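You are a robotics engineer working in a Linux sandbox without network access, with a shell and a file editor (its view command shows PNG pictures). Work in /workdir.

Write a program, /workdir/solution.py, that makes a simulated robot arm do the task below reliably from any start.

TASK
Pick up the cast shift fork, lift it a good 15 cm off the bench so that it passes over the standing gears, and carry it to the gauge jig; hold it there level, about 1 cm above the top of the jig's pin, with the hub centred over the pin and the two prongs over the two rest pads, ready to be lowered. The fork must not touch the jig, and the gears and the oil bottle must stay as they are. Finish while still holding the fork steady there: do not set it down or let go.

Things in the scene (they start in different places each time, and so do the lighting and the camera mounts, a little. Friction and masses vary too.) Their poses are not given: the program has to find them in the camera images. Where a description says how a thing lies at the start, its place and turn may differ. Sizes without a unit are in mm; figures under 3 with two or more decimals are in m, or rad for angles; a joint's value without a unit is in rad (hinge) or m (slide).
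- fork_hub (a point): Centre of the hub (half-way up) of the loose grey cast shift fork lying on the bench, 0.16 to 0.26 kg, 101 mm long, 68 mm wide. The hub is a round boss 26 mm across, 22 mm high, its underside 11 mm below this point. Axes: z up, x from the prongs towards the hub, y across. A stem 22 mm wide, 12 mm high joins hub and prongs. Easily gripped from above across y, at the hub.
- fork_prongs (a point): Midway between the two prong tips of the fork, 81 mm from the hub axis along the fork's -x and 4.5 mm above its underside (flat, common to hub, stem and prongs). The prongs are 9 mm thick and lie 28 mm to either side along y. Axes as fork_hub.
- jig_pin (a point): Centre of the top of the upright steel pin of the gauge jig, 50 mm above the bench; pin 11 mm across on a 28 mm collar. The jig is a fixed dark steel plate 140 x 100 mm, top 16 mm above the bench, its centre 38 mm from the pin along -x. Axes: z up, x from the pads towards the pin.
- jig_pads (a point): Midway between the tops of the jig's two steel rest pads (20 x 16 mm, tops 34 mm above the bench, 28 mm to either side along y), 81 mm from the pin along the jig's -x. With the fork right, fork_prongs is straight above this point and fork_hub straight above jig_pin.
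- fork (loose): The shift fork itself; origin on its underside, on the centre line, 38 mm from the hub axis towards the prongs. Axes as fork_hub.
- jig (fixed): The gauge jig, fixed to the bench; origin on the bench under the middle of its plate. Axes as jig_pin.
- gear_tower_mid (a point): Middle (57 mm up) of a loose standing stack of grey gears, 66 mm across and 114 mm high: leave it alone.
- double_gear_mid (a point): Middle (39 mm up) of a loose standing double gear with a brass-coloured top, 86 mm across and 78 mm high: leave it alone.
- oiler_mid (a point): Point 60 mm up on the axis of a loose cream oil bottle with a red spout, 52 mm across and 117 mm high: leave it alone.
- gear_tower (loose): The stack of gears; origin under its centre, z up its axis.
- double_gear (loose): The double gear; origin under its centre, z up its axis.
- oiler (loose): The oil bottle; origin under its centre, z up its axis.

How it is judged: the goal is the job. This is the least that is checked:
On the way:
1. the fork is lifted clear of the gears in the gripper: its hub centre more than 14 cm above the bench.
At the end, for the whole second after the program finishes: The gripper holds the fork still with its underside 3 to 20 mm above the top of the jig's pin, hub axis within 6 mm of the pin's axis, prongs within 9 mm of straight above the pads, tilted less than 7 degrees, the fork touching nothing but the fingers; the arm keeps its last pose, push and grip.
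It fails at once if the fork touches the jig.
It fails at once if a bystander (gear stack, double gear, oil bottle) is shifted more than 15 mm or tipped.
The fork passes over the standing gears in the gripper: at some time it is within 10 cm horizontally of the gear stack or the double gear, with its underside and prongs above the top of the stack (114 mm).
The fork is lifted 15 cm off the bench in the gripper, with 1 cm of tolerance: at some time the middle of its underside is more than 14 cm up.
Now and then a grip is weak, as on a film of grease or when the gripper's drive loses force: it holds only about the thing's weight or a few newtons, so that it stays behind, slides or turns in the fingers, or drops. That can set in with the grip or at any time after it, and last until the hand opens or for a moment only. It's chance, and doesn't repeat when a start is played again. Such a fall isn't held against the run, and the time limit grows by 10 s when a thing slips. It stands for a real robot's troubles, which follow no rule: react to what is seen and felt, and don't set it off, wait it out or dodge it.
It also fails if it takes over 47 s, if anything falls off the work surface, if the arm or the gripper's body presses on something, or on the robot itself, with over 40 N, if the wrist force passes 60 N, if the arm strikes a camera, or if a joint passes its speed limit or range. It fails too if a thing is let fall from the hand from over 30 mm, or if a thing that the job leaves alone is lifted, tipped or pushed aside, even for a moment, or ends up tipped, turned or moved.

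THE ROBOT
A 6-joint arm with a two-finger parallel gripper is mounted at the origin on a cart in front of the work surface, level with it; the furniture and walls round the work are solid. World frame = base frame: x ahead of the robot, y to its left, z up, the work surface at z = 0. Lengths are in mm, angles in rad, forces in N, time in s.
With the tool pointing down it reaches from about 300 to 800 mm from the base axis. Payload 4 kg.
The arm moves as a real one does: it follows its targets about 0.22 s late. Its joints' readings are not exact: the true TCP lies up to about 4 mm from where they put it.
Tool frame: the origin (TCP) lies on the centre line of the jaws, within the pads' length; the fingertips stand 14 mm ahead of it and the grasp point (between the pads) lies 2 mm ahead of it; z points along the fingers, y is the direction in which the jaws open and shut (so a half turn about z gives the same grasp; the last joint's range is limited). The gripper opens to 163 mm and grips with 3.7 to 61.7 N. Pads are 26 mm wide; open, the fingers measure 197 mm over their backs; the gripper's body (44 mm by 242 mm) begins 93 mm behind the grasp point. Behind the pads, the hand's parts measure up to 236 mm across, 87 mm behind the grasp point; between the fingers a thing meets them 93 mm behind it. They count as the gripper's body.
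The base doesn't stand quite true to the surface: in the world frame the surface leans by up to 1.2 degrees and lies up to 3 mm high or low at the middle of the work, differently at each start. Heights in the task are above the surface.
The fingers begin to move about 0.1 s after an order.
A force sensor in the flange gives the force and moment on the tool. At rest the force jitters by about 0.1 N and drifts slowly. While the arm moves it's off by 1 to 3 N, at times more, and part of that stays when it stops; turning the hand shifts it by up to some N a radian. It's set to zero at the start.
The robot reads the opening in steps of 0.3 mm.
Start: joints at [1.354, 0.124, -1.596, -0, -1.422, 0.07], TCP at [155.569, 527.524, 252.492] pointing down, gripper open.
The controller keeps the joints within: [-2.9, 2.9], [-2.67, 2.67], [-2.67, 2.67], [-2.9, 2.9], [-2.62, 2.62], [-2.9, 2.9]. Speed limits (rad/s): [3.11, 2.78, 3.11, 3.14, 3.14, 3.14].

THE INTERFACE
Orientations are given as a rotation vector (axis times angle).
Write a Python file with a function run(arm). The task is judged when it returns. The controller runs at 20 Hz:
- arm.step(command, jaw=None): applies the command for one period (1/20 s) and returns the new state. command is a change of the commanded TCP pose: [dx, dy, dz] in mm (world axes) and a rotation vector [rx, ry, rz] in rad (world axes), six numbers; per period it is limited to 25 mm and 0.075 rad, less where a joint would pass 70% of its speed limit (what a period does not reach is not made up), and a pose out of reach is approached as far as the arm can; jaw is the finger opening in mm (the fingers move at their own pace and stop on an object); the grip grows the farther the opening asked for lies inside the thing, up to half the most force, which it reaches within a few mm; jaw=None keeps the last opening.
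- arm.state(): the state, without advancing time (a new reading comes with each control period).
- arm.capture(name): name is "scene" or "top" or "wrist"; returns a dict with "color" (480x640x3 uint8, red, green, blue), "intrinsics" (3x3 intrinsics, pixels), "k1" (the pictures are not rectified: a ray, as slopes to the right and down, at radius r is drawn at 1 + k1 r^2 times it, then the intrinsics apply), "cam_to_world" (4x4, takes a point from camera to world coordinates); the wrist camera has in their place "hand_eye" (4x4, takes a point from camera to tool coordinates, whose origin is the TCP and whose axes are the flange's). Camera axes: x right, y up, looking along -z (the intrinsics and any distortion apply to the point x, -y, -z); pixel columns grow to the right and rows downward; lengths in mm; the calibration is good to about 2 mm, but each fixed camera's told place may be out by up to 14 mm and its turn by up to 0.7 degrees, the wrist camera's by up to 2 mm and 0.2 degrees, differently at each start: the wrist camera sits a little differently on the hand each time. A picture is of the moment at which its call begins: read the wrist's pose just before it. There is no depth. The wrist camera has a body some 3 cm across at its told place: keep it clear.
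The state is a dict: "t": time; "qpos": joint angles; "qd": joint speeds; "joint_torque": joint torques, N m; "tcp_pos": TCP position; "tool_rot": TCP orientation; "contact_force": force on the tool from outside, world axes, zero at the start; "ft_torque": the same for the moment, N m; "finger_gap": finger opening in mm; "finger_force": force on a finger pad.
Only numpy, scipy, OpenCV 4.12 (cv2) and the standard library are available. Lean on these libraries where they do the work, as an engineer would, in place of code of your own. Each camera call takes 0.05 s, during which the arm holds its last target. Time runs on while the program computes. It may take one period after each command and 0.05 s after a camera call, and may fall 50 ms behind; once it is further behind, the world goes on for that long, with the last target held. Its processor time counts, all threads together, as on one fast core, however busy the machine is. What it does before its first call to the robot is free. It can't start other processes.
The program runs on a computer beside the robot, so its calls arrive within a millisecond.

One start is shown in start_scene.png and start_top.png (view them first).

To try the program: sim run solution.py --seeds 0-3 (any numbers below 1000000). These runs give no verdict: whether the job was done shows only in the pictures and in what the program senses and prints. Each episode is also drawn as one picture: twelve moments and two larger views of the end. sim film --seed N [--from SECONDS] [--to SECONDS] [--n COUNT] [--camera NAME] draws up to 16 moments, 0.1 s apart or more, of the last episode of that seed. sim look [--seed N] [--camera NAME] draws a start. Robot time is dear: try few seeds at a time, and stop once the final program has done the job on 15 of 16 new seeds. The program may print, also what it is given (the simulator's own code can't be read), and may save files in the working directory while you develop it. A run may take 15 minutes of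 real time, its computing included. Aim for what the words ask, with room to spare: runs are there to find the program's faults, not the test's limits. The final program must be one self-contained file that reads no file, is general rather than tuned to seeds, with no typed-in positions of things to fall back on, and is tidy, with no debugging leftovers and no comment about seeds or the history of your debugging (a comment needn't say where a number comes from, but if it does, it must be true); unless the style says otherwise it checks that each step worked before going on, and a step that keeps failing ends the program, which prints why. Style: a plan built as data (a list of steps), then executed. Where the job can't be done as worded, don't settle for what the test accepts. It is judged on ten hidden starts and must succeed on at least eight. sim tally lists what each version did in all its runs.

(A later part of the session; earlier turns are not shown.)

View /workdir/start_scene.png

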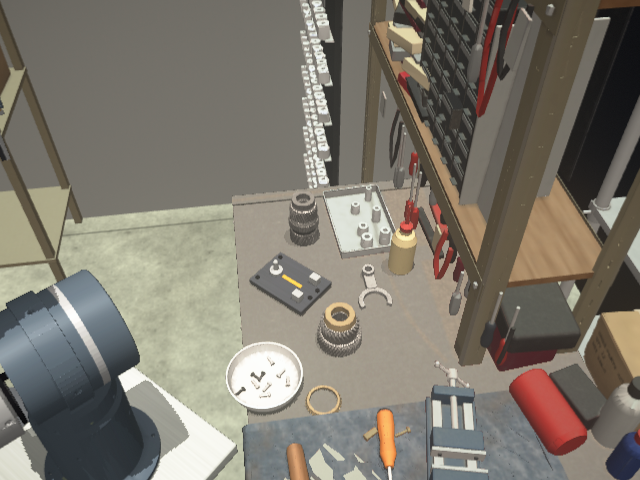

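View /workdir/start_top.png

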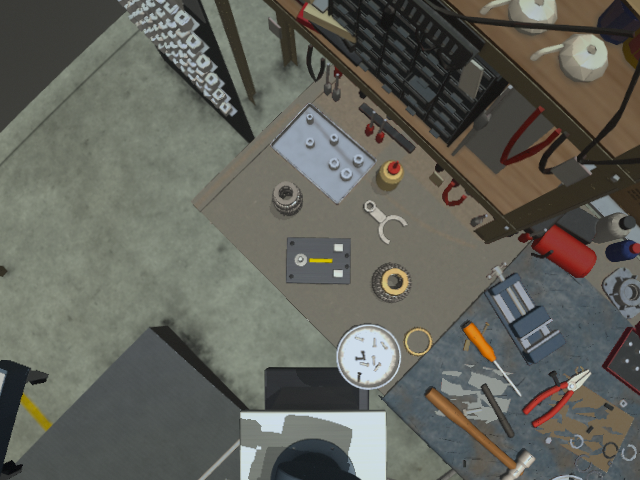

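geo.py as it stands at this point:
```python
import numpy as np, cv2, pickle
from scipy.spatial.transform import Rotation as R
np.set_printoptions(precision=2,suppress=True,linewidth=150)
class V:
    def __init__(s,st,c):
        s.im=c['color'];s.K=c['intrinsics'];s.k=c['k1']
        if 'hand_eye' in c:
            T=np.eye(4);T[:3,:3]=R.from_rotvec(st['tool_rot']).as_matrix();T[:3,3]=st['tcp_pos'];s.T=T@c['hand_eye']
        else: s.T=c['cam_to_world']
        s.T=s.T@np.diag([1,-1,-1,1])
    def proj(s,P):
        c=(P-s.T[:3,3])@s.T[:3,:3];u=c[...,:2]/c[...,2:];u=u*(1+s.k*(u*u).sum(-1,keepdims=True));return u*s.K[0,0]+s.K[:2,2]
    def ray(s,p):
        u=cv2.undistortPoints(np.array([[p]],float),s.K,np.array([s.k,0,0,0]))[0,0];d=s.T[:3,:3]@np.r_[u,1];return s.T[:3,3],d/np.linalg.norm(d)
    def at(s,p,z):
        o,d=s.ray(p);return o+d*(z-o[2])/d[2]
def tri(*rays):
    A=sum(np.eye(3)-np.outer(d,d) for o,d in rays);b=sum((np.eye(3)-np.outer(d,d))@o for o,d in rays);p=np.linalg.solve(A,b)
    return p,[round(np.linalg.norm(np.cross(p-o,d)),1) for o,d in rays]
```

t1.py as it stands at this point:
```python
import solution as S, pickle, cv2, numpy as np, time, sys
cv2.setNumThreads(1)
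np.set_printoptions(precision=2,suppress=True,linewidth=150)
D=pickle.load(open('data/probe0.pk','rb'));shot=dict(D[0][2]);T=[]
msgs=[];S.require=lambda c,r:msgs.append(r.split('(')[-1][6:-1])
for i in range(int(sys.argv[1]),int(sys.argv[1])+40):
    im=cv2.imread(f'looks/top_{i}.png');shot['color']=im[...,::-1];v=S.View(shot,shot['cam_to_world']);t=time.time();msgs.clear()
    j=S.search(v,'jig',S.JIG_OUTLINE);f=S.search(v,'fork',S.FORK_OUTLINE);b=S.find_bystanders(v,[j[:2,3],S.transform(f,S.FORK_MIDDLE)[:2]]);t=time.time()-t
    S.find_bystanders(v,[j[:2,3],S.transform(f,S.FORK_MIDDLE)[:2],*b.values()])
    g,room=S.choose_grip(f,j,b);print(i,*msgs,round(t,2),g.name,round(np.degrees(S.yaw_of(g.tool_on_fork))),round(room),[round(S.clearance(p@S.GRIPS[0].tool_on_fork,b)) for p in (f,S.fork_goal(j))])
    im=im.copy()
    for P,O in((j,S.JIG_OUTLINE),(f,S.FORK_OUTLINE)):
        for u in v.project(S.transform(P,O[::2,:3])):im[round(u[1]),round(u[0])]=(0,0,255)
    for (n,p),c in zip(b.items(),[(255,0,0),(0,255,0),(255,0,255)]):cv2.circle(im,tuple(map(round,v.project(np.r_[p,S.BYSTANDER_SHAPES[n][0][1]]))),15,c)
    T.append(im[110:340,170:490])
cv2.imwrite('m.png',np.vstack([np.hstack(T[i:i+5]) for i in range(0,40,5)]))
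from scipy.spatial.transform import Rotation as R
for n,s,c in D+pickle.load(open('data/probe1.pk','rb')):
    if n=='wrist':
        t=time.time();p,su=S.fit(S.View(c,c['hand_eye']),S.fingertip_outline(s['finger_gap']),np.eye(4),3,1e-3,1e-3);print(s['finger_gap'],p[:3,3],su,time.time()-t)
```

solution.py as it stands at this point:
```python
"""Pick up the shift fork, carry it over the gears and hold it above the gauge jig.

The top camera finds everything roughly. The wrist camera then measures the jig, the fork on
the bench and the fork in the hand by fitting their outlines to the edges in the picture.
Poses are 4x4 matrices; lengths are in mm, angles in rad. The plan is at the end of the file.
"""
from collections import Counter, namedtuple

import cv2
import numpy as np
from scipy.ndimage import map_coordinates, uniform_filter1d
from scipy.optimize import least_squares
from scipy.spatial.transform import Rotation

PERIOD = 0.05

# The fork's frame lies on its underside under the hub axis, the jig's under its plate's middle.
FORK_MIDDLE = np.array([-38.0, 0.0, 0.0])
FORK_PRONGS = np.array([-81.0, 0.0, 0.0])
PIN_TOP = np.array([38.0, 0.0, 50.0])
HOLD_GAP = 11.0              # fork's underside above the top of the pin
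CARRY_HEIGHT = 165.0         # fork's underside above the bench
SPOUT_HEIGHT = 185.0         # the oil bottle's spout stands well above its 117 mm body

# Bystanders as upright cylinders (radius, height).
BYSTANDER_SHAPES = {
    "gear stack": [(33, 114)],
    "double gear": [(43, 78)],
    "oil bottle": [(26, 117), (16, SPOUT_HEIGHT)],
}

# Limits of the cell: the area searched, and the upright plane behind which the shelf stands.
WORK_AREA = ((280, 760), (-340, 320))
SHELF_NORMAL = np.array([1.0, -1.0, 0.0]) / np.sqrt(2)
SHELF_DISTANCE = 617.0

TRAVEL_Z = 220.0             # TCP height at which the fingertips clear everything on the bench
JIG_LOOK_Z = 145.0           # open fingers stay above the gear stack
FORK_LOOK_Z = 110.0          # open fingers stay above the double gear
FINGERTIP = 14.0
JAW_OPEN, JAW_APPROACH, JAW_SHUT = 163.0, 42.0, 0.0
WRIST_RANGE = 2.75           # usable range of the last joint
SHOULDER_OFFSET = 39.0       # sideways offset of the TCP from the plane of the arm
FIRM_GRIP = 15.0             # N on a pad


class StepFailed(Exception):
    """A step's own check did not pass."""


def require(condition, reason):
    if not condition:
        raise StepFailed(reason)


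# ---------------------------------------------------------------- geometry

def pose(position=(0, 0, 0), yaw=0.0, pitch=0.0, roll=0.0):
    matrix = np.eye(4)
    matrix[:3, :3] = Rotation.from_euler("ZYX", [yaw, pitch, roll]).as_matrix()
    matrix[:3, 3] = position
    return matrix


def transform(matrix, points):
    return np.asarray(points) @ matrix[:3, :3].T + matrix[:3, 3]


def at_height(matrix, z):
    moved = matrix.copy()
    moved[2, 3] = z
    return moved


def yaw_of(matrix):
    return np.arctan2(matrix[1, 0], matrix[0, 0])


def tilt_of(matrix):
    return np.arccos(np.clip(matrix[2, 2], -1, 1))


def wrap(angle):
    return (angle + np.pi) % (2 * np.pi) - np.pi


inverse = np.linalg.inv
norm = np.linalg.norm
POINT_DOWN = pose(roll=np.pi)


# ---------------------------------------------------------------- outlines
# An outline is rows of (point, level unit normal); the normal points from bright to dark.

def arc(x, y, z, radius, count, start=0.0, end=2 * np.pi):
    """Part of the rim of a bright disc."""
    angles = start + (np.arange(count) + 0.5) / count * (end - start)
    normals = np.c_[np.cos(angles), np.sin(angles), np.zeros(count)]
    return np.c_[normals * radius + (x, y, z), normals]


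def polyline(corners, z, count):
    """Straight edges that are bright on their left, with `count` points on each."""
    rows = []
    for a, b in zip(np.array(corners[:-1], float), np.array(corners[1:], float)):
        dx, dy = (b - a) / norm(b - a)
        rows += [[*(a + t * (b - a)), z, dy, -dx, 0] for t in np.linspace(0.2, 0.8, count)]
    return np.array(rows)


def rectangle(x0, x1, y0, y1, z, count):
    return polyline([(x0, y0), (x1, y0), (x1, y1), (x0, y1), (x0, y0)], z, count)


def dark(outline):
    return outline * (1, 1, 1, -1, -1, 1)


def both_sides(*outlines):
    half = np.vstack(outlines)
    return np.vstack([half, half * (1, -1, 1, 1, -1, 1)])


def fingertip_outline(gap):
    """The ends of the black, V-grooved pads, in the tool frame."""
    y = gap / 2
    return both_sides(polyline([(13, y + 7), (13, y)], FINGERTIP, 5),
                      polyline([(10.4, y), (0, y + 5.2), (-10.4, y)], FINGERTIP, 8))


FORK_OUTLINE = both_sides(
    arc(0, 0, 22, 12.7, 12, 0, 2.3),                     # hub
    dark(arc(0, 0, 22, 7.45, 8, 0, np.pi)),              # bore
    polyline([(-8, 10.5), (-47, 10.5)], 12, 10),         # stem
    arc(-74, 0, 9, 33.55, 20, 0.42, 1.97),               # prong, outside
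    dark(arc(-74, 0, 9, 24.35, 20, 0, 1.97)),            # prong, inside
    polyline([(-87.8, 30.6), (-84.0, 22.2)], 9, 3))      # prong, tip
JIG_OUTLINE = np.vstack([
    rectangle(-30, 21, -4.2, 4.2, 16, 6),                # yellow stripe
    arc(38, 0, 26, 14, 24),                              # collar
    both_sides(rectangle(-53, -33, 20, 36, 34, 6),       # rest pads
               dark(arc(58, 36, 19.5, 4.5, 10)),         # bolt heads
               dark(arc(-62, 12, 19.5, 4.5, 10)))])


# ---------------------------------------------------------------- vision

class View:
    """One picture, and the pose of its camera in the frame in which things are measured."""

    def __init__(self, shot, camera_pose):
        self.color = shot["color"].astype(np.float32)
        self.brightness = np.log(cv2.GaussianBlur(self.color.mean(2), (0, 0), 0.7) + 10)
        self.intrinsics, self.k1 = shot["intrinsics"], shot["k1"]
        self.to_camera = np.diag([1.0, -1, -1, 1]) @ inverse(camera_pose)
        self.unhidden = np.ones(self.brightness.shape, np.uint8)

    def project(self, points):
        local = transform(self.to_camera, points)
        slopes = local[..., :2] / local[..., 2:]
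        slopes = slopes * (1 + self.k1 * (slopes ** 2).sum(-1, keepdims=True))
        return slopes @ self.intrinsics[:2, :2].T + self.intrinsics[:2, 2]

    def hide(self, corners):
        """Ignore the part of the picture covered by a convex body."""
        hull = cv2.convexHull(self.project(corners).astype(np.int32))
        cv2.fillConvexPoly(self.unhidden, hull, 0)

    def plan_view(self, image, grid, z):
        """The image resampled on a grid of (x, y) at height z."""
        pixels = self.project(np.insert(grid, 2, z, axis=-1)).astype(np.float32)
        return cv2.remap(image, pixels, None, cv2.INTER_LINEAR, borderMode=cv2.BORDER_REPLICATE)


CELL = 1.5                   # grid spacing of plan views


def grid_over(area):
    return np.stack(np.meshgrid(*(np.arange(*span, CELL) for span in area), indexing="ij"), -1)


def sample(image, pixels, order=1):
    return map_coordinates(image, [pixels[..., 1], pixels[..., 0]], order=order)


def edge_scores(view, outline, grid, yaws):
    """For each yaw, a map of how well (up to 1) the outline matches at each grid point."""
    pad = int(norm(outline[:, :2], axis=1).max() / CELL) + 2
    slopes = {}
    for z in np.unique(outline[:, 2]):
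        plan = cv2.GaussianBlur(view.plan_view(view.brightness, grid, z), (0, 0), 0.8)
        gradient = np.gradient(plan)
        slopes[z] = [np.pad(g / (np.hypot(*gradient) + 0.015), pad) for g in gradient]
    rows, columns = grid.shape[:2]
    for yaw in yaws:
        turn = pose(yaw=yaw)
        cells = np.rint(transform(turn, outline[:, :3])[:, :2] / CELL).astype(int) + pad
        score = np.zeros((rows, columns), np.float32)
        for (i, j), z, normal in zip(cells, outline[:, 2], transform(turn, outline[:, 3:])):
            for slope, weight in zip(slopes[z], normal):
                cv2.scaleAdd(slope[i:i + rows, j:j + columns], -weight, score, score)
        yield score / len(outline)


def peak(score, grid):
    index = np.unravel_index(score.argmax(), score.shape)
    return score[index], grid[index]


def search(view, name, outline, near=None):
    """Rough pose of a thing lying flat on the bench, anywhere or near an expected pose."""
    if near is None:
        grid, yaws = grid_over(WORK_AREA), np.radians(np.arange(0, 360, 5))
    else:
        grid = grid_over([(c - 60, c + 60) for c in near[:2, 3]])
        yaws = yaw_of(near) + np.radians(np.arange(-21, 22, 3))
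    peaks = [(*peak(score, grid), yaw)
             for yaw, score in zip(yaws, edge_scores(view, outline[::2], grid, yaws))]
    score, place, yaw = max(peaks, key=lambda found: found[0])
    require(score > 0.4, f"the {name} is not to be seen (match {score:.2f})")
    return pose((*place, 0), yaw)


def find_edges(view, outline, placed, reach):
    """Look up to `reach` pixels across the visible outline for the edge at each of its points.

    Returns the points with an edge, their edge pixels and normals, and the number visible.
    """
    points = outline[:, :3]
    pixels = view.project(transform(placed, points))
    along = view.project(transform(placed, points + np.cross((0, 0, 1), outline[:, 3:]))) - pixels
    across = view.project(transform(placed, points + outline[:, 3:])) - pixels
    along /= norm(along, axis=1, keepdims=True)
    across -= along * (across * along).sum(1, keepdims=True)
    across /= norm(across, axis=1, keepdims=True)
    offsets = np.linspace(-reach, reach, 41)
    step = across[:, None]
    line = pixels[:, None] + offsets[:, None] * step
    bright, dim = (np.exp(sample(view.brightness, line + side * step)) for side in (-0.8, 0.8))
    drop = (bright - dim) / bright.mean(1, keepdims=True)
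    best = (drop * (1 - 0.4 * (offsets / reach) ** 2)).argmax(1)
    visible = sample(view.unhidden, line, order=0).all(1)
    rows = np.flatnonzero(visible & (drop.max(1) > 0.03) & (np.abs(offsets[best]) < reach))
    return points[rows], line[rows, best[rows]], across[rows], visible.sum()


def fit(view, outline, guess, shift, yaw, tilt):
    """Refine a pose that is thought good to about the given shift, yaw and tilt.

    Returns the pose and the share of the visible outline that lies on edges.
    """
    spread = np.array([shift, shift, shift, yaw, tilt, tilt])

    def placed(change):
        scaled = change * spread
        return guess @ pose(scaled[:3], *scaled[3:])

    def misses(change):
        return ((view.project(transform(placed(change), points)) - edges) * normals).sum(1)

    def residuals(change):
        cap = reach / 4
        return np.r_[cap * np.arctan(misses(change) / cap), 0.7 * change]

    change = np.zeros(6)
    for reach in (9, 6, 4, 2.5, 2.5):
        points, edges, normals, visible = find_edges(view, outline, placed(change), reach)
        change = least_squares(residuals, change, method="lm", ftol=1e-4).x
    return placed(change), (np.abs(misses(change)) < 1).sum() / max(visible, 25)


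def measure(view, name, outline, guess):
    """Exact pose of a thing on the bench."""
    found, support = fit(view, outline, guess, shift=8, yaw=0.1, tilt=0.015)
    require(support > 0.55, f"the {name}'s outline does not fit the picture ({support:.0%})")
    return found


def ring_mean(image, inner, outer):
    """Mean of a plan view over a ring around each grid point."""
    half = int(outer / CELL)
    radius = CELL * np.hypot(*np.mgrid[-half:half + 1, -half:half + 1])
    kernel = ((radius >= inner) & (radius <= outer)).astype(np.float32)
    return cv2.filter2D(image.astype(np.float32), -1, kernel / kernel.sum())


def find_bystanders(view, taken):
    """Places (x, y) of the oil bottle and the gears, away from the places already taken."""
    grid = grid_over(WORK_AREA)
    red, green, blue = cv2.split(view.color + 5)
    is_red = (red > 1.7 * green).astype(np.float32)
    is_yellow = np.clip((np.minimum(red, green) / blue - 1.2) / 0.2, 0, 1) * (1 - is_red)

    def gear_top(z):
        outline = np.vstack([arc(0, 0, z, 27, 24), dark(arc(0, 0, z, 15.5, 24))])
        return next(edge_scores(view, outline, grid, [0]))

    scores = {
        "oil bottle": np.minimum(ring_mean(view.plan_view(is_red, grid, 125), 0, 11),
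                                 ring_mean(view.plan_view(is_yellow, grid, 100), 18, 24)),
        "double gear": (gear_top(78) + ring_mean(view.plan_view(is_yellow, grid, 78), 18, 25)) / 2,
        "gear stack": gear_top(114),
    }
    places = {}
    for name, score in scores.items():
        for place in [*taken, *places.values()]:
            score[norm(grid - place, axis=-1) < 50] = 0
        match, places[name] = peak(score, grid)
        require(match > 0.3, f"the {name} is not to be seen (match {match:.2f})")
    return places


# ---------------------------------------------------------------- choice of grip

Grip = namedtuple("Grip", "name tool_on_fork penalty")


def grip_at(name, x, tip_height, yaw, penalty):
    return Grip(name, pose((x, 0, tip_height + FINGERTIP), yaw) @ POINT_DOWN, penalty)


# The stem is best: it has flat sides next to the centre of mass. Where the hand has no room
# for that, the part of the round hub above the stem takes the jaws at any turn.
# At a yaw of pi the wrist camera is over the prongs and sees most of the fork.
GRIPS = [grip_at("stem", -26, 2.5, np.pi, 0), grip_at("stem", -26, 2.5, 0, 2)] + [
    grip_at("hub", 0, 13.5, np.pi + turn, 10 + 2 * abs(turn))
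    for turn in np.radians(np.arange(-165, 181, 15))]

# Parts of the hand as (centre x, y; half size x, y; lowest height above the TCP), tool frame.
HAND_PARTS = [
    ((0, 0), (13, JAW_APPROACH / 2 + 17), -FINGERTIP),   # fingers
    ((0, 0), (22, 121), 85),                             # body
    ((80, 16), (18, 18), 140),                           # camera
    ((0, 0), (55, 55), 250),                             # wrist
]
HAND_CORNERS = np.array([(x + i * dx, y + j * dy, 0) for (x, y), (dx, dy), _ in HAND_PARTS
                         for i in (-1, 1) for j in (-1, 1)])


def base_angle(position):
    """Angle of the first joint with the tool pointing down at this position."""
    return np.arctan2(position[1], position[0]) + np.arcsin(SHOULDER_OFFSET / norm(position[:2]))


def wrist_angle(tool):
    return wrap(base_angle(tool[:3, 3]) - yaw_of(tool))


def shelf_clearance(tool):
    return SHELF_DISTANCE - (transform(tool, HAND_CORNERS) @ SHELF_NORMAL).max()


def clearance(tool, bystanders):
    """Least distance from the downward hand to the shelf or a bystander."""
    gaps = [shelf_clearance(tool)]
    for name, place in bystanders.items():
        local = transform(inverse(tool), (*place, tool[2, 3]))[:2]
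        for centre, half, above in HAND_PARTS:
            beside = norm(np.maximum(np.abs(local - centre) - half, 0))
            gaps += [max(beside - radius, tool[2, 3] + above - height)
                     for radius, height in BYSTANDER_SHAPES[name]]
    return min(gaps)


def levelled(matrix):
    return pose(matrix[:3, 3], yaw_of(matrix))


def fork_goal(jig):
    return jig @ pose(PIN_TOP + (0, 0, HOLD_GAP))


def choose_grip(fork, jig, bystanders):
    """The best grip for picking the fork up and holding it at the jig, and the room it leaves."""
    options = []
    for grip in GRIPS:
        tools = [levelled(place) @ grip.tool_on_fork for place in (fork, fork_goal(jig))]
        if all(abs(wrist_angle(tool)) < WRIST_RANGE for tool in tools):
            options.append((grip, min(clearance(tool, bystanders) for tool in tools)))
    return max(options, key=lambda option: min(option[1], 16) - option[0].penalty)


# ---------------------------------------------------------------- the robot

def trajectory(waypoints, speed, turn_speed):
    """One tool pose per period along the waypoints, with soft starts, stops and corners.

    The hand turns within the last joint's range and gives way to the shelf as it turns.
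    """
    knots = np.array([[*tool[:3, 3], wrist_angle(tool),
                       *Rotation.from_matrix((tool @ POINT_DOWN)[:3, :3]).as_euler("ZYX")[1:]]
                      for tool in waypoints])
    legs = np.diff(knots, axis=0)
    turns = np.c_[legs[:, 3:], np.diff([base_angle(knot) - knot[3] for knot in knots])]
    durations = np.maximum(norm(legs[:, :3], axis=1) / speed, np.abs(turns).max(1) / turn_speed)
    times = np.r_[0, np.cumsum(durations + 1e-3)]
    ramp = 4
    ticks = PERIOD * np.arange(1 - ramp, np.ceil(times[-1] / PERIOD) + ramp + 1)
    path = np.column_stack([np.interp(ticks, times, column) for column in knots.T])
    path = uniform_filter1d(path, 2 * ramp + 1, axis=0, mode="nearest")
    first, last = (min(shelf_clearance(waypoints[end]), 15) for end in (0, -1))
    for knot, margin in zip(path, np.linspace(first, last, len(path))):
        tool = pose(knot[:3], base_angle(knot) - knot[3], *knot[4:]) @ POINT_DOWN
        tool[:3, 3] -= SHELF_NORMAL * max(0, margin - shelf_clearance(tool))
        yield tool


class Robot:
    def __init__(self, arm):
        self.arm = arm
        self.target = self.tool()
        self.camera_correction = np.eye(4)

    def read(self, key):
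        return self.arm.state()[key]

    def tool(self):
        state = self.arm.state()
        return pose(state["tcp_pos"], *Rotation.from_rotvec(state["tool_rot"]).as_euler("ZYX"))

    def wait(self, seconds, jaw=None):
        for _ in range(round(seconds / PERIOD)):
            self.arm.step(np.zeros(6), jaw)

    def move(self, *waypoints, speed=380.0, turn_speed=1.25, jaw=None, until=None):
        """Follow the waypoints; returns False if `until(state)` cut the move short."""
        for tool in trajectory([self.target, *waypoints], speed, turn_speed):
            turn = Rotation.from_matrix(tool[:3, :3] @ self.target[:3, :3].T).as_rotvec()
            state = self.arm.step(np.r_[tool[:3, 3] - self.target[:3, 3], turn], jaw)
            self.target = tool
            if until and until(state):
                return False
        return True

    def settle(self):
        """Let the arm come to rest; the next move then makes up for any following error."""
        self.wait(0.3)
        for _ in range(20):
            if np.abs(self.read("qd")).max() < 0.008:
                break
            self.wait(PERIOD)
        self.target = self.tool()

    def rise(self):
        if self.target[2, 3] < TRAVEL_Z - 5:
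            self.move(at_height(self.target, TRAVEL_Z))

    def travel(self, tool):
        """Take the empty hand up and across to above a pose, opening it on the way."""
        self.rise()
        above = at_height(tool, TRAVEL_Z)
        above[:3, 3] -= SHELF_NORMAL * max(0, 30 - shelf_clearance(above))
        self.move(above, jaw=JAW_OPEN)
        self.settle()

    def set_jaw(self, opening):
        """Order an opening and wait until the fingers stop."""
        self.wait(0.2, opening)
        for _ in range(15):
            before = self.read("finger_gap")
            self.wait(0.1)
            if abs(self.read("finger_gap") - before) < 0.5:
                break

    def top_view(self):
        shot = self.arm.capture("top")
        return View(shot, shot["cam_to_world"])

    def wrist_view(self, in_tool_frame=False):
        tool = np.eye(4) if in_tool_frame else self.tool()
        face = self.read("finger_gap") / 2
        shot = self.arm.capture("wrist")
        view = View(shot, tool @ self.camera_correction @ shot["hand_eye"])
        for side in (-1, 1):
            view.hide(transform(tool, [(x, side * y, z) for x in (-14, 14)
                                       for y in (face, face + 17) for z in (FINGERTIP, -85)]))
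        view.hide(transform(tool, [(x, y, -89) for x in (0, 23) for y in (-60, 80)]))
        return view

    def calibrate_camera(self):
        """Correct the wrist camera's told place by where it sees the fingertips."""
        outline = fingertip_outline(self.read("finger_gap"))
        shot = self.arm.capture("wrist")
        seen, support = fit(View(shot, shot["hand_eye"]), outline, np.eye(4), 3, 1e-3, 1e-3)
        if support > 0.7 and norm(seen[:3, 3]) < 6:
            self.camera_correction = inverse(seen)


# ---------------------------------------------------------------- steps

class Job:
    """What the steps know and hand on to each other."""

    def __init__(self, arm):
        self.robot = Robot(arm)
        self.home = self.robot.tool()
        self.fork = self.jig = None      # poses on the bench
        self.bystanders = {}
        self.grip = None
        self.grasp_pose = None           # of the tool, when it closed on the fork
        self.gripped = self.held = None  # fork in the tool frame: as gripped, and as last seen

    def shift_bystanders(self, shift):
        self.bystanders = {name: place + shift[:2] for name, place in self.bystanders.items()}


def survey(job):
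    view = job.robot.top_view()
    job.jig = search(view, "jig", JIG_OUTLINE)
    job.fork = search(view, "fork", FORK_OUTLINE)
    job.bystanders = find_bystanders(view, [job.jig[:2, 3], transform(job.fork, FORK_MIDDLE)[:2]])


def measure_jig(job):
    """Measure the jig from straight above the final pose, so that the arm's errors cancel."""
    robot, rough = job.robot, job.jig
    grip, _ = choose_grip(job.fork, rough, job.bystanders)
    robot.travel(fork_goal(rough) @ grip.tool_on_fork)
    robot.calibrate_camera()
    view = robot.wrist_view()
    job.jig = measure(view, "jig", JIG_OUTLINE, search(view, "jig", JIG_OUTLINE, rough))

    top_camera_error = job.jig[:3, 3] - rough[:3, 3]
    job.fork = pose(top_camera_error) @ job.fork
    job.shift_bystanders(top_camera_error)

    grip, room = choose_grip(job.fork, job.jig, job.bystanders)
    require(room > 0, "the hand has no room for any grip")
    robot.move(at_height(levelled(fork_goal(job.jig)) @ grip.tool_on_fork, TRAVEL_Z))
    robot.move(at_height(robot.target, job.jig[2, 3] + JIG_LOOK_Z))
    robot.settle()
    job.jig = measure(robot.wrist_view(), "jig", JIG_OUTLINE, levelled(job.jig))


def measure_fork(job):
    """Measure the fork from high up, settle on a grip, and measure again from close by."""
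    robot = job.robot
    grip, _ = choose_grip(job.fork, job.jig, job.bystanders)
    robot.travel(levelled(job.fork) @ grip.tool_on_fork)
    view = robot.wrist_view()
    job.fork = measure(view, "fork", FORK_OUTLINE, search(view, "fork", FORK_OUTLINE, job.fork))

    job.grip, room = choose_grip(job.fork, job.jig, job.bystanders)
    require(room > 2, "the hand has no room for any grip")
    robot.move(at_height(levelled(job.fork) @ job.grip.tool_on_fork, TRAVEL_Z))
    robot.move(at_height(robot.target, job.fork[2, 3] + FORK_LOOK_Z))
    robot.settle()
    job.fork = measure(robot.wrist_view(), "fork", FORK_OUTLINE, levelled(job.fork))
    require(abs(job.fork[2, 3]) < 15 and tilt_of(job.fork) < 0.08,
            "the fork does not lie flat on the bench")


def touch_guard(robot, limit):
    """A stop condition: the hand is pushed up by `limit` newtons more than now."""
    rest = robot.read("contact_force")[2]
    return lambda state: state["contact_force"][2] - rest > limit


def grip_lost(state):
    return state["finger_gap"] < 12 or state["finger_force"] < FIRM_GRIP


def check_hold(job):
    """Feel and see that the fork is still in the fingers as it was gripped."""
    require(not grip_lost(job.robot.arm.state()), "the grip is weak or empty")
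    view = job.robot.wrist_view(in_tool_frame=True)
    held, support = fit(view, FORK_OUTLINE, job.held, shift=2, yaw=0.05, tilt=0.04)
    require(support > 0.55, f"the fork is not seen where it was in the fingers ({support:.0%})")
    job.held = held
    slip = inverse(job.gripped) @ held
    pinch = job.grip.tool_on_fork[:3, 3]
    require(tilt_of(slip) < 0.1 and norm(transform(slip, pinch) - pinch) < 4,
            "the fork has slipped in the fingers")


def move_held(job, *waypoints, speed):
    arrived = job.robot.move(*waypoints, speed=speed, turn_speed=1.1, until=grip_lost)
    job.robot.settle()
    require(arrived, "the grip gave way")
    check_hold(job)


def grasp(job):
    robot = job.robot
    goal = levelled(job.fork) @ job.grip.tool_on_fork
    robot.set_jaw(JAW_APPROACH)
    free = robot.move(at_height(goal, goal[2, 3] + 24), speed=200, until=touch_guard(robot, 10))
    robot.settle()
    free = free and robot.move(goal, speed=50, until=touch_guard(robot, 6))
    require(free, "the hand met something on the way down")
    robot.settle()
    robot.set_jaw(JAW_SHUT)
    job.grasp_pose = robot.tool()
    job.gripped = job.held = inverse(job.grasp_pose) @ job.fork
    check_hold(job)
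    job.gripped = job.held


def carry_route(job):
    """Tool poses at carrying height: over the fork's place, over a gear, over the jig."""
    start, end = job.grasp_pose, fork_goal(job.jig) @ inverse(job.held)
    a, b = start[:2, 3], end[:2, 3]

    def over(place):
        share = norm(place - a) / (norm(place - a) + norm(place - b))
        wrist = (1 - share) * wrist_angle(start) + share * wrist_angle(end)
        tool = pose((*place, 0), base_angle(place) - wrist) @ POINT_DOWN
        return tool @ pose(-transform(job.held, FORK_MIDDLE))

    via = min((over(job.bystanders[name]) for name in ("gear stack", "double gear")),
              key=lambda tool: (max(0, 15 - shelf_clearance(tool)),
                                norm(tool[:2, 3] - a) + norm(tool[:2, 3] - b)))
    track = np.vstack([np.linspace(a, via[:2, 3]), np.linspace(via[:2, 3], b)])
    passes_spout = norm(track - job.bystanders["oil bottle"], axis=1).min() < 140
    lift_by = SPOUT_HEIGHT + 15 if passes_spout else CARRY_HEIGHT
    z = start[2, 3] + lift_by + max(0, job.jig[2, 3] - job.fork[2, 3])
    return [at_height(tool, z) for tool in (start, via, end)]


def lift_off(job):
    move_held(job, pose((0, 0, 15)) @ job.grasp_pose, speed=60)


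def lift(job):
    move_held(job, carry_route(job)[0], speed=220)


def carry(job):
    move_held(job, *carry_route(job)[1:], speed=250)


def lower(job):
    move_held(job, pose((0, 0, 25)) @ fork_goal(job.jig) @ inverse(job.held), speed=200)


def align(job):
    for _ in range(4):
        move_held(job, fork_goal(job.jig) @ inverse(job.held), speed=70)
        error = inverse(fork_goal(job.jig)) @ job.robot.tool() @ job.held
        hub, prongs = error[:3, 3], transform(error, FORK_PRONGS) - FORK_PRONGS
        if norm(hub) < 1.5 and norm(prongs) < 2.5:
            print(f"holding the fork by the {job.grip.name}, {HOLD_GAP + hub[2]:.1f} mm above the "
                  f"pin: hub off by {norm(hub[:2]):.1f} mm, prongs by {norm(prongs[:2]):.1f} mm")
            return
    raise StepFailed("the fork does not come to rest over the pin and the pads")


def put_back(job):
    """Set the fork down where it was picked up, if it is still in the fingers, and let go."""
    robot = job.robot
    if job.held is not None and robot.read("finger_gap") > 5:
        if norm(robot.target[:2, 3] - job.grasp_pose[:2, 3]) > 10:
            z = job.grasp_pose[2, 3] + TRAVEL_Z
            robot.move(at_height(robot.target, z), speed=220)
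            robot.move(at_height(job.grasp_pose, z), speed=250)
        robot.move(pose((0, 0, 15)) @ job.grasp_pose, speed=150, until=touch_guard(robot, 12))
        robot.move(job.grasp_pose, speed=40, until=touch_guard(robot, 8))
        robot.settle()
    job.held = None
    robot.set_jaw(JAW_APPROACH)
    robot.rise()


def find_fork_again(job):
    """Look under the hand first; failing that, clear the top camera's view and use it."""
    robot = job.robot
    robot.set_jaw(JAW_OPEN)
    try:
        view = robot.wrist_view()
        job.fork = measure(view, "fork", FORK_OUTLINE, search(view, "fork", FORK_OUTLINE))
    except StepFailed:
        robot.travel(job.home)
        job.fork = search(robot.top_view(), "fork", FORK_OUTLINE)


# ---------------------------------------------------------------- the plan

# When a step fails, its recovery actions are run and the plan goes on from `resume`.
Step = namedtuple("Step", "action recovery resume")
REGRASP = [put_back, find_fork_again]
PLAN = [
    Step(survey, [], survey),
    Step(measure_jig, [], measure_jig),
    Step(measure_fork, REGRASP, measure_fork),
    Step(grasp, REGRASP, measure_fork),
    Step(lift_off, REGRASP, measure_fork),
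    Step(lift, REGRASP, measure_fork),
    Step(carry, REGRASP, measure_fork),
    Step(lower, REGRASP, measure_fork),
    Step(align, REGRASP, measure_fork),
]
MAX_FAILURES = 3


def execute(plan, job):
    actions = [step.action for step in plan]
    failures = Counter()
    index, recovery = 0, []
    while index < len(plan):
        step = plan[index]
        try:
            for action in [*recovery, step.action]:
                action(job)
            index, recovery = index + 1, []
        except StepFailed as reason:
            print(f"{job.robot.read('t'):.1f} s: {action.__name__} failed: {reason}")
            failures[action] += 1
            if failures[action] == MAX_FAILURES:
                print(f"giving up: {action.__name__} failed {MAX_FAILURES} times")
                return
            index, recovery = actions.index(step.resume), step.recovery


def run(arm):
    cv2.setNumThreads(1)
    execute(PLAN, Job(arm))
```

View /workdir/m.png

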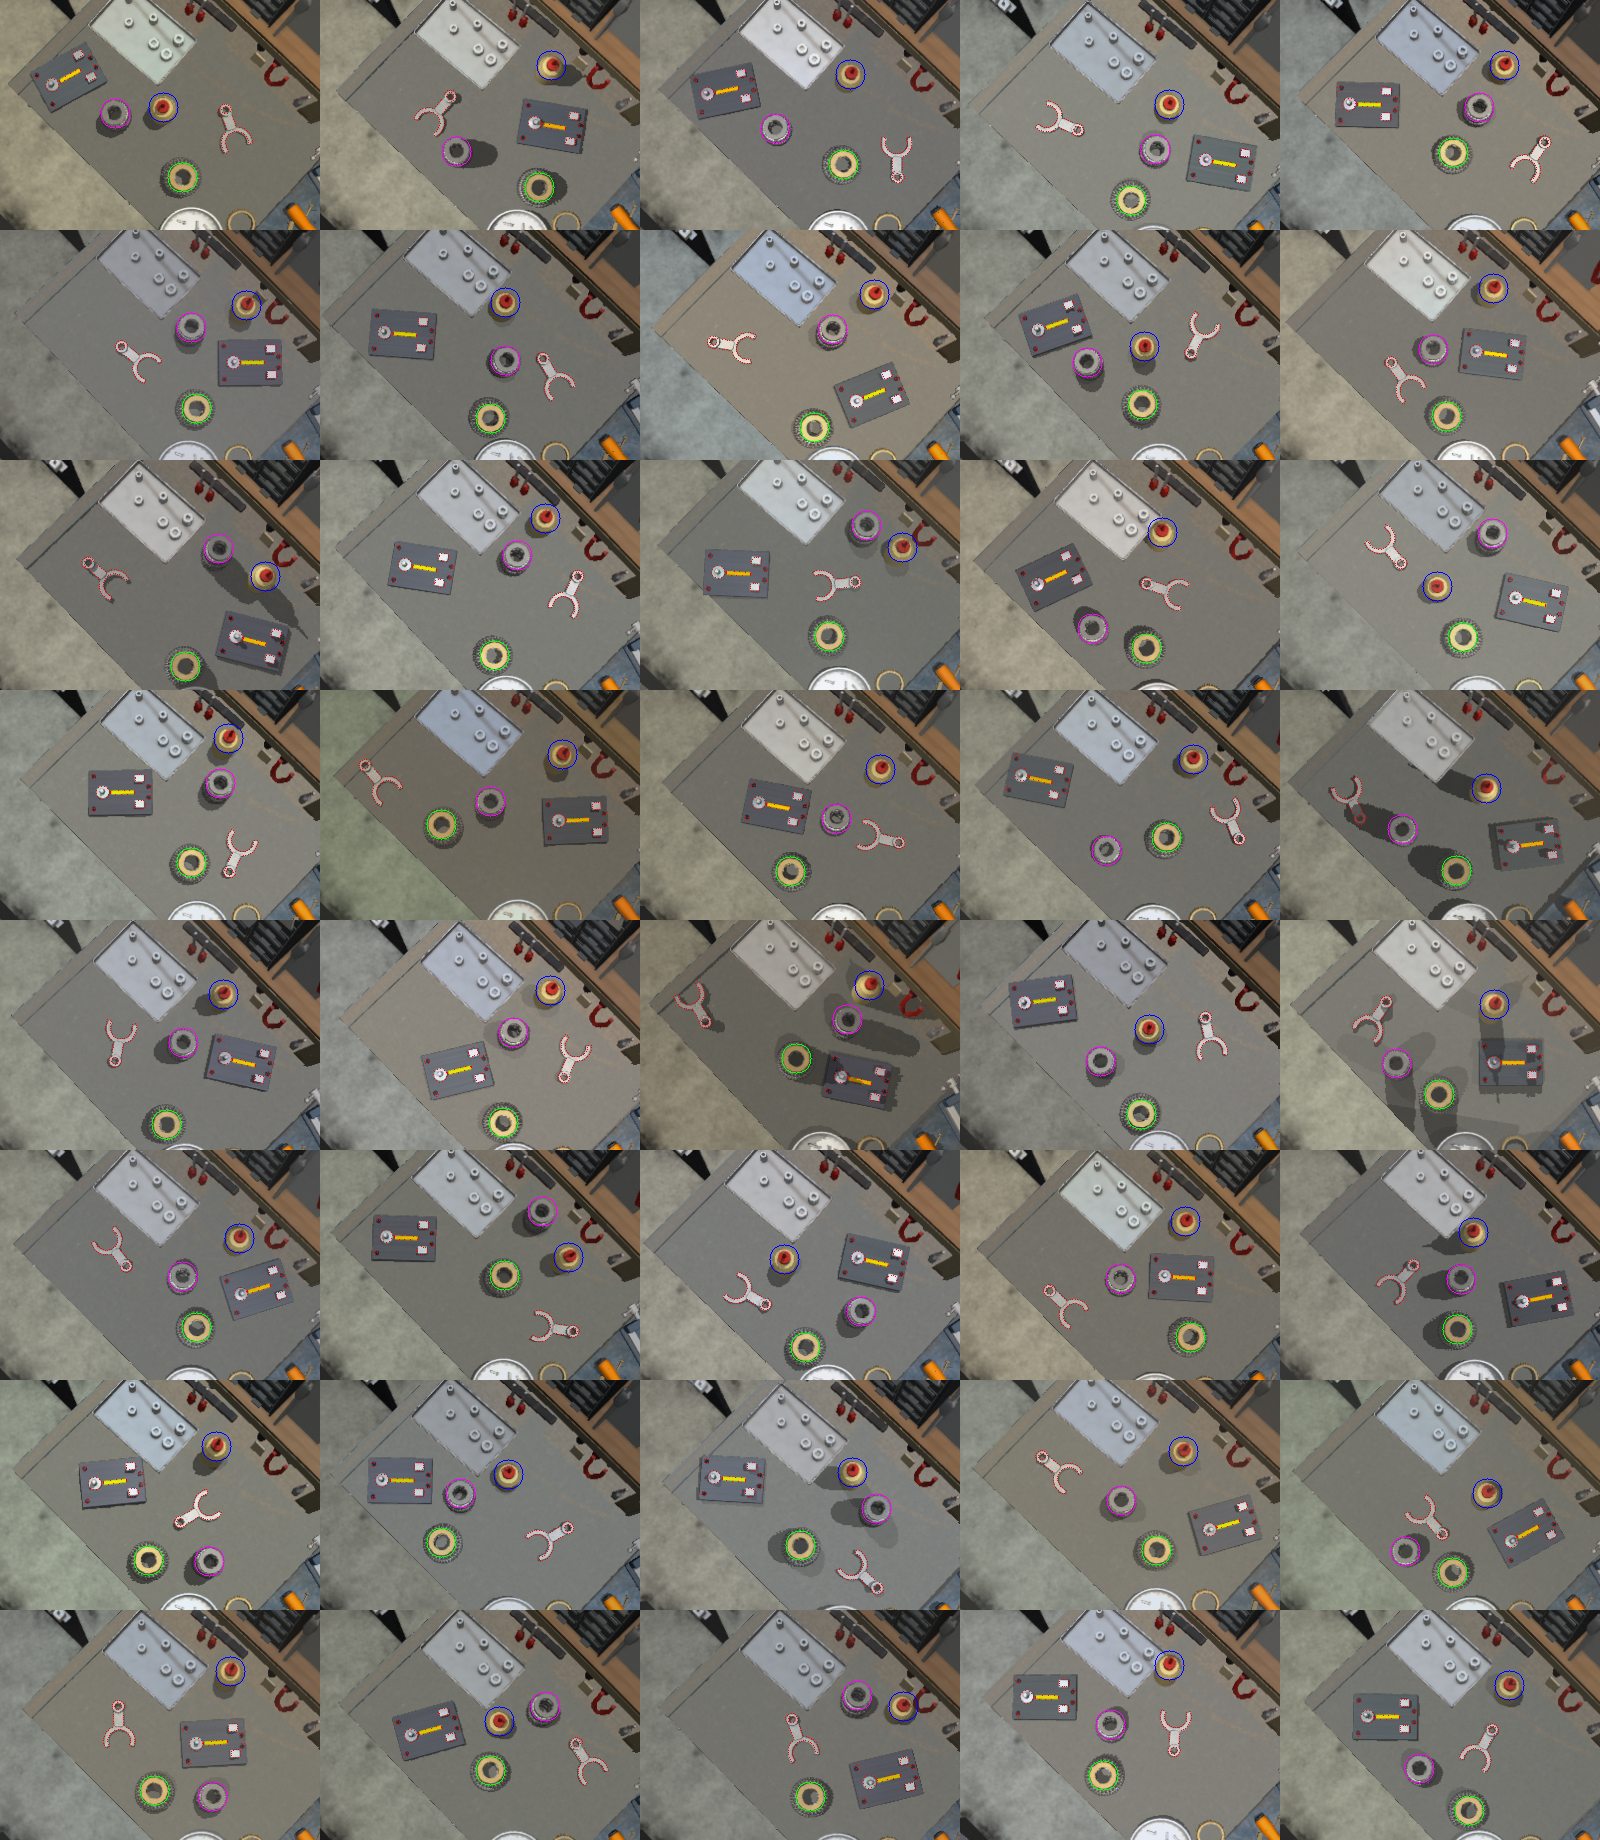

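```bash
cd /workdir; cat > t2.py <<'E'
import solution as S, pickle, cv2, numpy as np
from geo import V,tri
D0=pickle.load(open('data/probe0.pk','rb'));D=pickle.load(open('data/probe1.pk','rb'));T=[]
for n,s,c in (D[10],D[11],D0[10]):
    v=S.View(c,c['hand_eye']);O=S.fingertip_outline(s['finger_gap']);p,su=S.fit(v,O,np.eye(4),3,1e-3,1e-3)
    im=cv2.resize((255*(c['color'][...,::-1]/255)**.6).astype('u1'),None,fx=6,fy=6,interpolation=cv2.INTER_CUBIC);U=(v.project(S.transform(p,O[:,:3]))+.5)*6-.5
    for u in U:cv2.circle(im,tuple(map(round,u)),2,(0,0,255),-1)
    for h in np.split(U,2):
        x,y=h.mean(0).astype(int);T.append(im[y-220:y+280,x-150:x+150])
B=[]
for d in (D0[1],D0[3],D0[8],D[4],D[7],D[3]):
    v=V(*d[1:]);im=cv2.resize(v.im[...,::-1],None,fx=3,fy=3,interpolation=cv2.INTER_CUBIC)
    for z in range(100,200,10):cv2.circle(im,tuple(map(round,v.proj(np.array([547,-57,z]))*3+1)),2,(255,0,0) if z%50 else (0,255,0),-1)
    x,y=(v.proj(np.array([547,-57,150]))*3).astype(int)+300;B.append(np.pad(im,((300,300),(300,300),(0,0)))[y-150:y+150,x-150:x+150])
cv2.imwrite('m.png',np.vstack([np.hstack(T),np.hstack(B)]))
E
python3 t2.py
```

View /workdir/m.png

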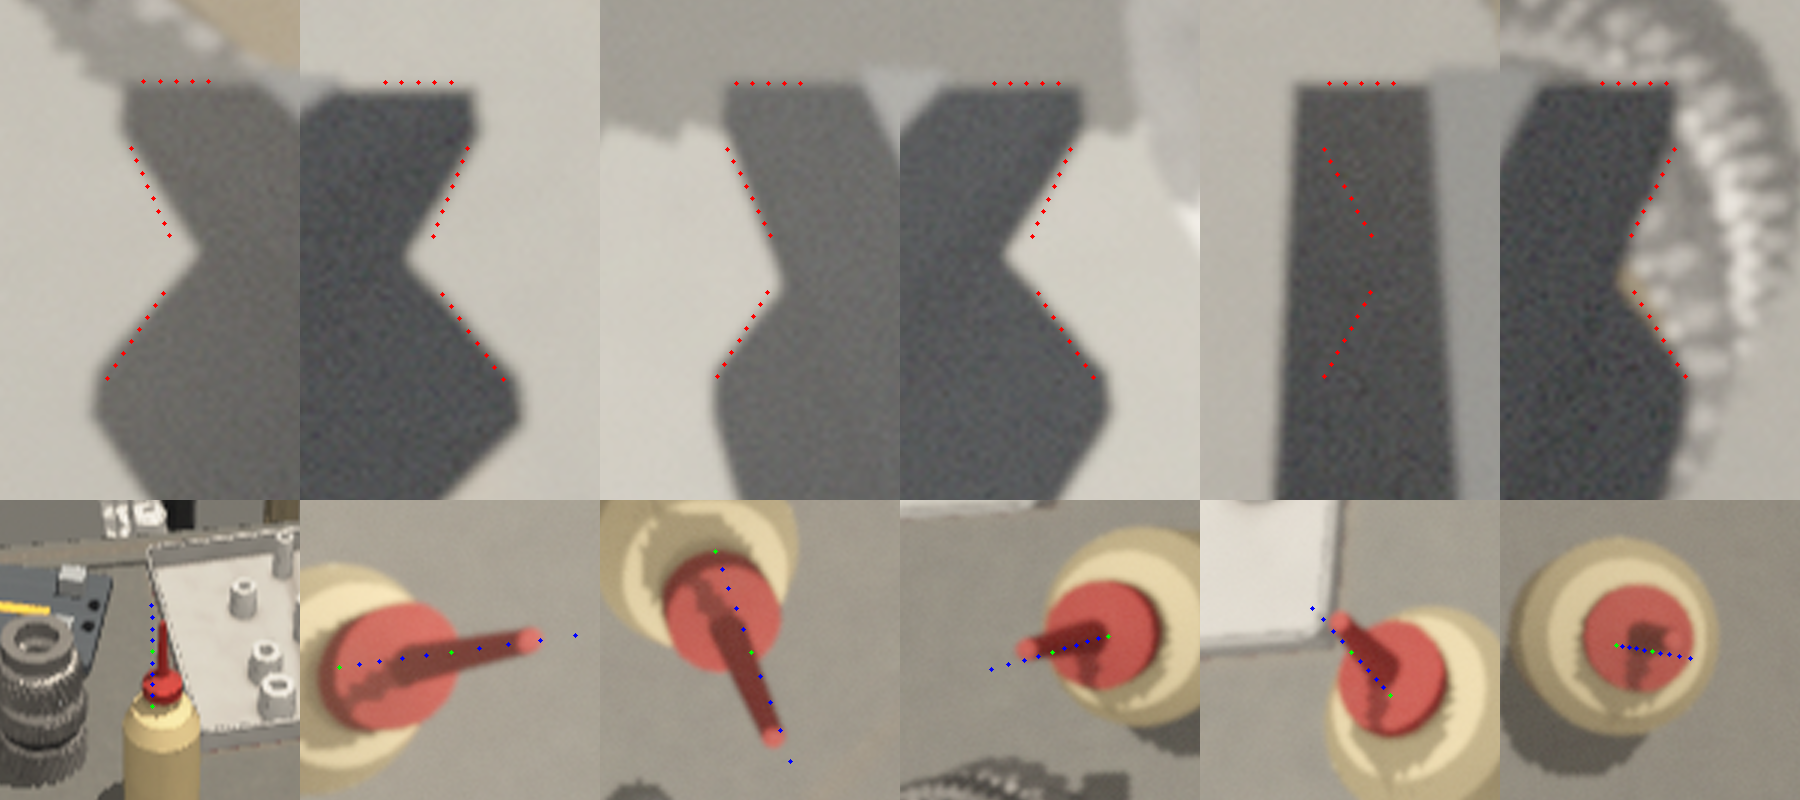

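```bash
cd /workdir; cat > t3.py <<'E'
import solution as S, pickle, numpy as np
from scipy.optimize import least_squares
D=pickle.load(open('data/probe1.pk','rb'))
def O(g,p):
    y=g/2;w,v,d=p[:3]
    return S.both_sides(S.polyline([(w,y+7),(w,y),(v,y),(0,y+d),(-v,y),(-w,y)],14,6))
p=np.array([13,9.3,5.5,-2.7,-1.3,-1])
for r in (4,3,2,2,2):
    ob=[]
    for n,s,c in (D[10],D[11],D[0],D[8]):
        v=S.View(c,c['hand_eye']);o=O(s['finger_gap'],p);P,E,N,_=S.find_edges(v,o,S.pose(p[3:]),r)
        ob.append((v,s['finger_gap'],[np.argmin(abs(o[:,:3]-q).sum(1)) for q in P],E,N))
    f=least_squares(lambda p:np.concatenate([((v.project(O(g,p)[k,:3]+p[3:])-E)*N).sum(1) for v,g,k,E,N in ob]),p,loss='cauchy',f_scale=.5);p=f.x;print(p.round(2),np.median(abs(f.fun)))
E
python3 t3.py
for s in $(seq 41 120); do f=$(sim look --seed $s --camera top | sed 's/picture: //'); cp $f looks/top_$s.png; done
cat > t4.py <<'E'
import solution as S, pickle, cv2, numpy as np
D=pickle.load(open('data/probe0.pk','rb'));shot=dict(D[0][2]);L={}
sift=cv2.SIFT_create();m=np.zeros((480,640),'u1');m[90:185,260:365]=1;m[310:480,335:640]=1;m[260:480,480:640]=1
k0,d0=sift.detectAndCompute(cv2.imread('looks/top_1.png'),m)
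msgs=[];S.require=lambda c,r:msgs.append(float(r.split('(')[-1][6:-1]))
for i in range(1,121):
    im=cv2.imread(f'looks/top_{i}.png');k,d=sift.detectAndCompute(im,None);M=cv2.BFMatcher(crossCheck=True).match(d,d0)
    A,_=cv2.estimateAffinePartial2D(np.float32([k[a.queryIdx].pt for a in M]),np.float32([k0[a.trainIdx].pt for a in M]))
    shot['color']=cv2.warpAffine(im,A,(640,480),flags=cv2.INTER_CUBIC)[...,::-1];v=S.View(shot,S.pose((9,-14,0))@shot['cam_to_world'])
    j=S.search(v,'jig',S.JIG_OUTLINE);f=S.search(v,'fork',S.FORK_OUTLINE);L[i]=(f,j,S.find_bystanders(v,[j[:2,3],S.transform(f,S.FORK_MIDDLE)[:2]]))
print(np.reshape(msgs,(-1,5)).min(0),L[1])
P=np.array([[f[:2,3],j[:2,3],*b.values()] for f,j,b in L.values()]);print(P.min(0),P.max(0))
pickle.dump(L,open('data/layouts.pk','wb'))
E
python3 t4.py
```

```text
[12.01  8.7   5.94 -1.86 -1.28 -1.25] 0.20049920111354752
[11.95  8.72  6.02 -1.86 -1.27 -1.25] 0.18126229362160529
[11.95  8.73  6.02 -1.87 -1.27 -1.25] 0.12169811018515671
[11.95  8.73  6.02 -1.86 -1.27 -1.25] 0.1960258560881352
[11.96  8.74  6.02 -1.87 -1.27 -1.25] 0.19636449145415302
[0.71 0.61 0.78 0.7  0.72] (array([[ 9.39692621e-01, -3.42020143e-01,  0.00000000e+00,
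         5.44000000e+02],
       [ 3.42020143e-01,  9.39692621e-01,  0.00000000e+00,
        -1.96000000e+02],
       [ 0.00000000e+00,  0.00000000e+00,  1.00000000e+00,
         0.00000000e+00],
       [ 0.00000000e+00,  0.00000000e+00,  0.00000000e+00,
         1.00000000e+00]]), array([[-5.00000000e-01, -8.66025404e-01,  0.00000000e+00,
         6.23500000e+02],
       [ 8.66025404e-01, -5.00000000e-01,  0.00000000e+00,
         1.40000000e+02],
       [ 0.00000000e+00,  0.00000000e+00,  1.00000000e+00,
         0.00000000e+00],
       [ 0.00000000e+00,  0.00000000e+00,  0.00000000e+00,
         1.00000000e+00]]), {'oil bottle': array([544., -61.]), 'double gear': array([404.5, -98.5]), 'gear stack': array([533.5,  35. ])})
[[ 376.  -340. ]
 [ 424.  -287.5]
 [ 523.  -250. ]
 [ 377.5 -190. ]
 [ 395.5 -187. ]] [[674.5 204.5]
 [626.5 143. ]
 [674.5 -20.5]
 [517.   45.5]
 [646.   57.5]]
```

```bash
cd /workdir; cat > ed.py <<'E'
def sub(*pairs):
    s=open('solution.py').read()
    for a,b in pairs:
        assert s.count(a)==1,(s.count(a),a); s=s.replace(a,b)
    open('solution.py','w').write(s)
E
python3 - <<'E'
from ed import sub
sub(("""    return both_sides(polyline([(13, y + 7), (13, y)], FINGERTIP, 5),
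                      polyline([(10.4, y), (0, y + 5.2), (-10.4, y)], FINGERTIP, 8))""",
"""    corners = [(12, y + 7), (12, y), (8.7, y), (0, y + 6), (-8.7, y), (-12, y)]
    return both_sides(polyline(corners, FINGERTIP, 6))"""),
("(-340, 320)","(-410, 320)"),("SPOUT_HEIGHT = 185.0","SPOUT_HEIGHT = 178.0"),("SPOUT_HEIGHT + 15","SPOUT_HEIGHT + 20"),
("[(26, 117), (16, SPOUT_HEIGHT)]","[(26, 117), (14, 135), (6, SPOUT_HEIGHT)]"),
("    ((0, 0), (55, 55), 250),                             # wrist\n]","]\nWRIST_RADIUS = 48.0"),
("    return SHELF_DISTANCE - (transform(tool, HAND_CORNERS) @ SHELF_NORMAL).max()","""    wrist = tool[:3, 3] @ SHELF_NORMAL + WRIST_RADIUS
    return SHELF_DISTANCE - max(wrist, (transform(tool, HAND_CORNERS) @ SHELF_NORMAL).max())"""),
("np.arange(-165, 181, 15)","np.arange(-175, 181, 5)"))
E
python3 t4.py | tail -9; cat > t5.py <<'E'
import solution as S, pickle, numpy as np
L=pickle.load(open('data/layouts.pk','rb'));n=0
for i,(f,j,b) in L.items():
    g,room=S.choose_grip(f,j,b);n+=g.name=='stem'
    best=[round(max(S.clearance(p@q.tool_on_fork,b) for q in S.GRIPS if abs(S.wrist_angle(p@q.tool_on_fork))<S.WRIST_RANGE)) for p in (f,S.fork_goal(j))]
    if room<12 or i<13:print(i,g.name,round(np.degrees(S.yaw_of(g.tool_on_fork))),round(room),'best pick/place',best,'shelf',round(S.shelf_clearance(f@g.tool_on_fork)),f[:2,3],round(np.degrees(S.yaw_of(f))))
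print(n)
E
python3 t5.py
```

```text
[[ 377.5 -342.5]
 [ 424.  -287. ]
 [ 523.  -249.5]
 [ 377.5 -191. ]
 [ 395.5 -188. ]] [[674.5 203.5]
 [626.5 142. ]
 [674.5 -21.5]
 [517.   44.5]
 [646.   56.5]]
1 hub 120 39 best pick/place [46, 101] shelf 46 [ 544.  -195.5] 20
2 hub -160 22 best pick/place [69, 57] shelf 143 [589.  19.] -40
3 stem 180 24 best pick/place [53, 117] shelf 33 [ 409. -248.] 180
4 hub -170 16 best pick/place [123, 30] shelf 140 [547.   35.5] -115
5 hub 165 20 best pick/place [26, 183] shelf 26 [ 494.5 -273.5] -35
6 hub -160 18 best pick/place [91, 43] shelf 138 [541.   32.5] 50
7 hub -115 20 best pick/place [20, 185] shelf 20 [ 509.5 -201.5] 30
8 stem 180 48 best pick/place [188, 51] shelf 180 [574.  134.5] 80
9 hub 135 18 best pick/place [29, 79] shelf 18 [ 536.5 -183.5] 155
10 hub -150 20 best pick/place [38, 39] shelf 161 [514.  40.] 35
11 hub -165 21 best pick/place [166, 60] shelf 150 [602.5 113.5] 50
12 hub 160 -14 best pick/place [-14, 170] shelf -14 [ 557.5 -267.5] -25
16 stem 180 11 best pick/place [29, 155] shelf 72 [ 403.  -186.5] 155
18 stem 180 6 best pick/place [16, 94] shelf 6 [ 470.5 -248. ] -105
24 hub 130 5 best pick/place [5, 154] shelf 5 [ 580. -218.] 10
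25 stem 180 7 best pick/place [85, 48] shelf 199 [619.   59.5] -35
26 hub -165 12 best pick/place [66, 38] shelf 115 [559.  22.] -145
30 stem 180 9 best pick/place [51, 48] shelf 224 [544.  19.] -40
35 hub 115 9 best pick/place [9, 53] shelf 141 [473.5 -53. ] -140
37 hub -110 -17 best pick/place [-2, 121] shelf -17 [ 529.  -246.5] 35
42 stem 180 6 best pick/place [81, 66] shelf 170 [589.  10.] -25
51 stem 180 10 best pick/place [42, 132] shelf 10 [ 425.5 -296. ] -100
66 hub -10 10 best pick/place [10, 60] shelf 49 [ 502. -233.] 145
74 hub -110 -4 best pick/place [-4, 118] shelf -4 [ 461.5 -342.5] -130
75 hub -165 4 best pick/place [20, 35] shelf 90 [524.5 -57.5] -120
78 hub 150 -1 best pick/place [-1, 197] shelf -1 [ 563.5 -222.5] -35
85 hub 65 -34 best pick/place [-4, 78] shelf -34 [ 511.  -297.5] 40
87 stem 180 6 best pick/place [49, 104] shelf 37 [ 485.5 -218. ] -90
91 stem 180 6 best pick/place [70, 60] shelf 214 [526.  140.5] -160
93 hub 70 -41 best pick/place [-9, 103] shelf -41 [ 626.5 -191. ] 35
96 stem 180 12 best pick/place [136, 47] shelf 251 [605.5 119.5] -50
99 stem 180 8 best pick/place [34, 190] shelf 70 [ 415.  -183.5] 135
103 hub 110 -14 best pick/place [-13, 69] shelf 13 [ 518.5 -267.5] 20
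108 stem 180 11 best pick/place [165, 36] shelf 170 [638.5 188.5] 60
109 hub 160 12 best pick/place [12, 135] shelf 33 [ 517.  -162.5] 175
115 stem 180 -17 best pick/place [-17, 204] shelf -17 [ 529.  -300.5] -70
117 hub -160 -1 best pick/place [127, 26] shelf 185 [610.  149.5] 165
118 hub 145 9 best pick/place [9, 192] shelf 13 [ 476.5 -254. ] 135
48
```

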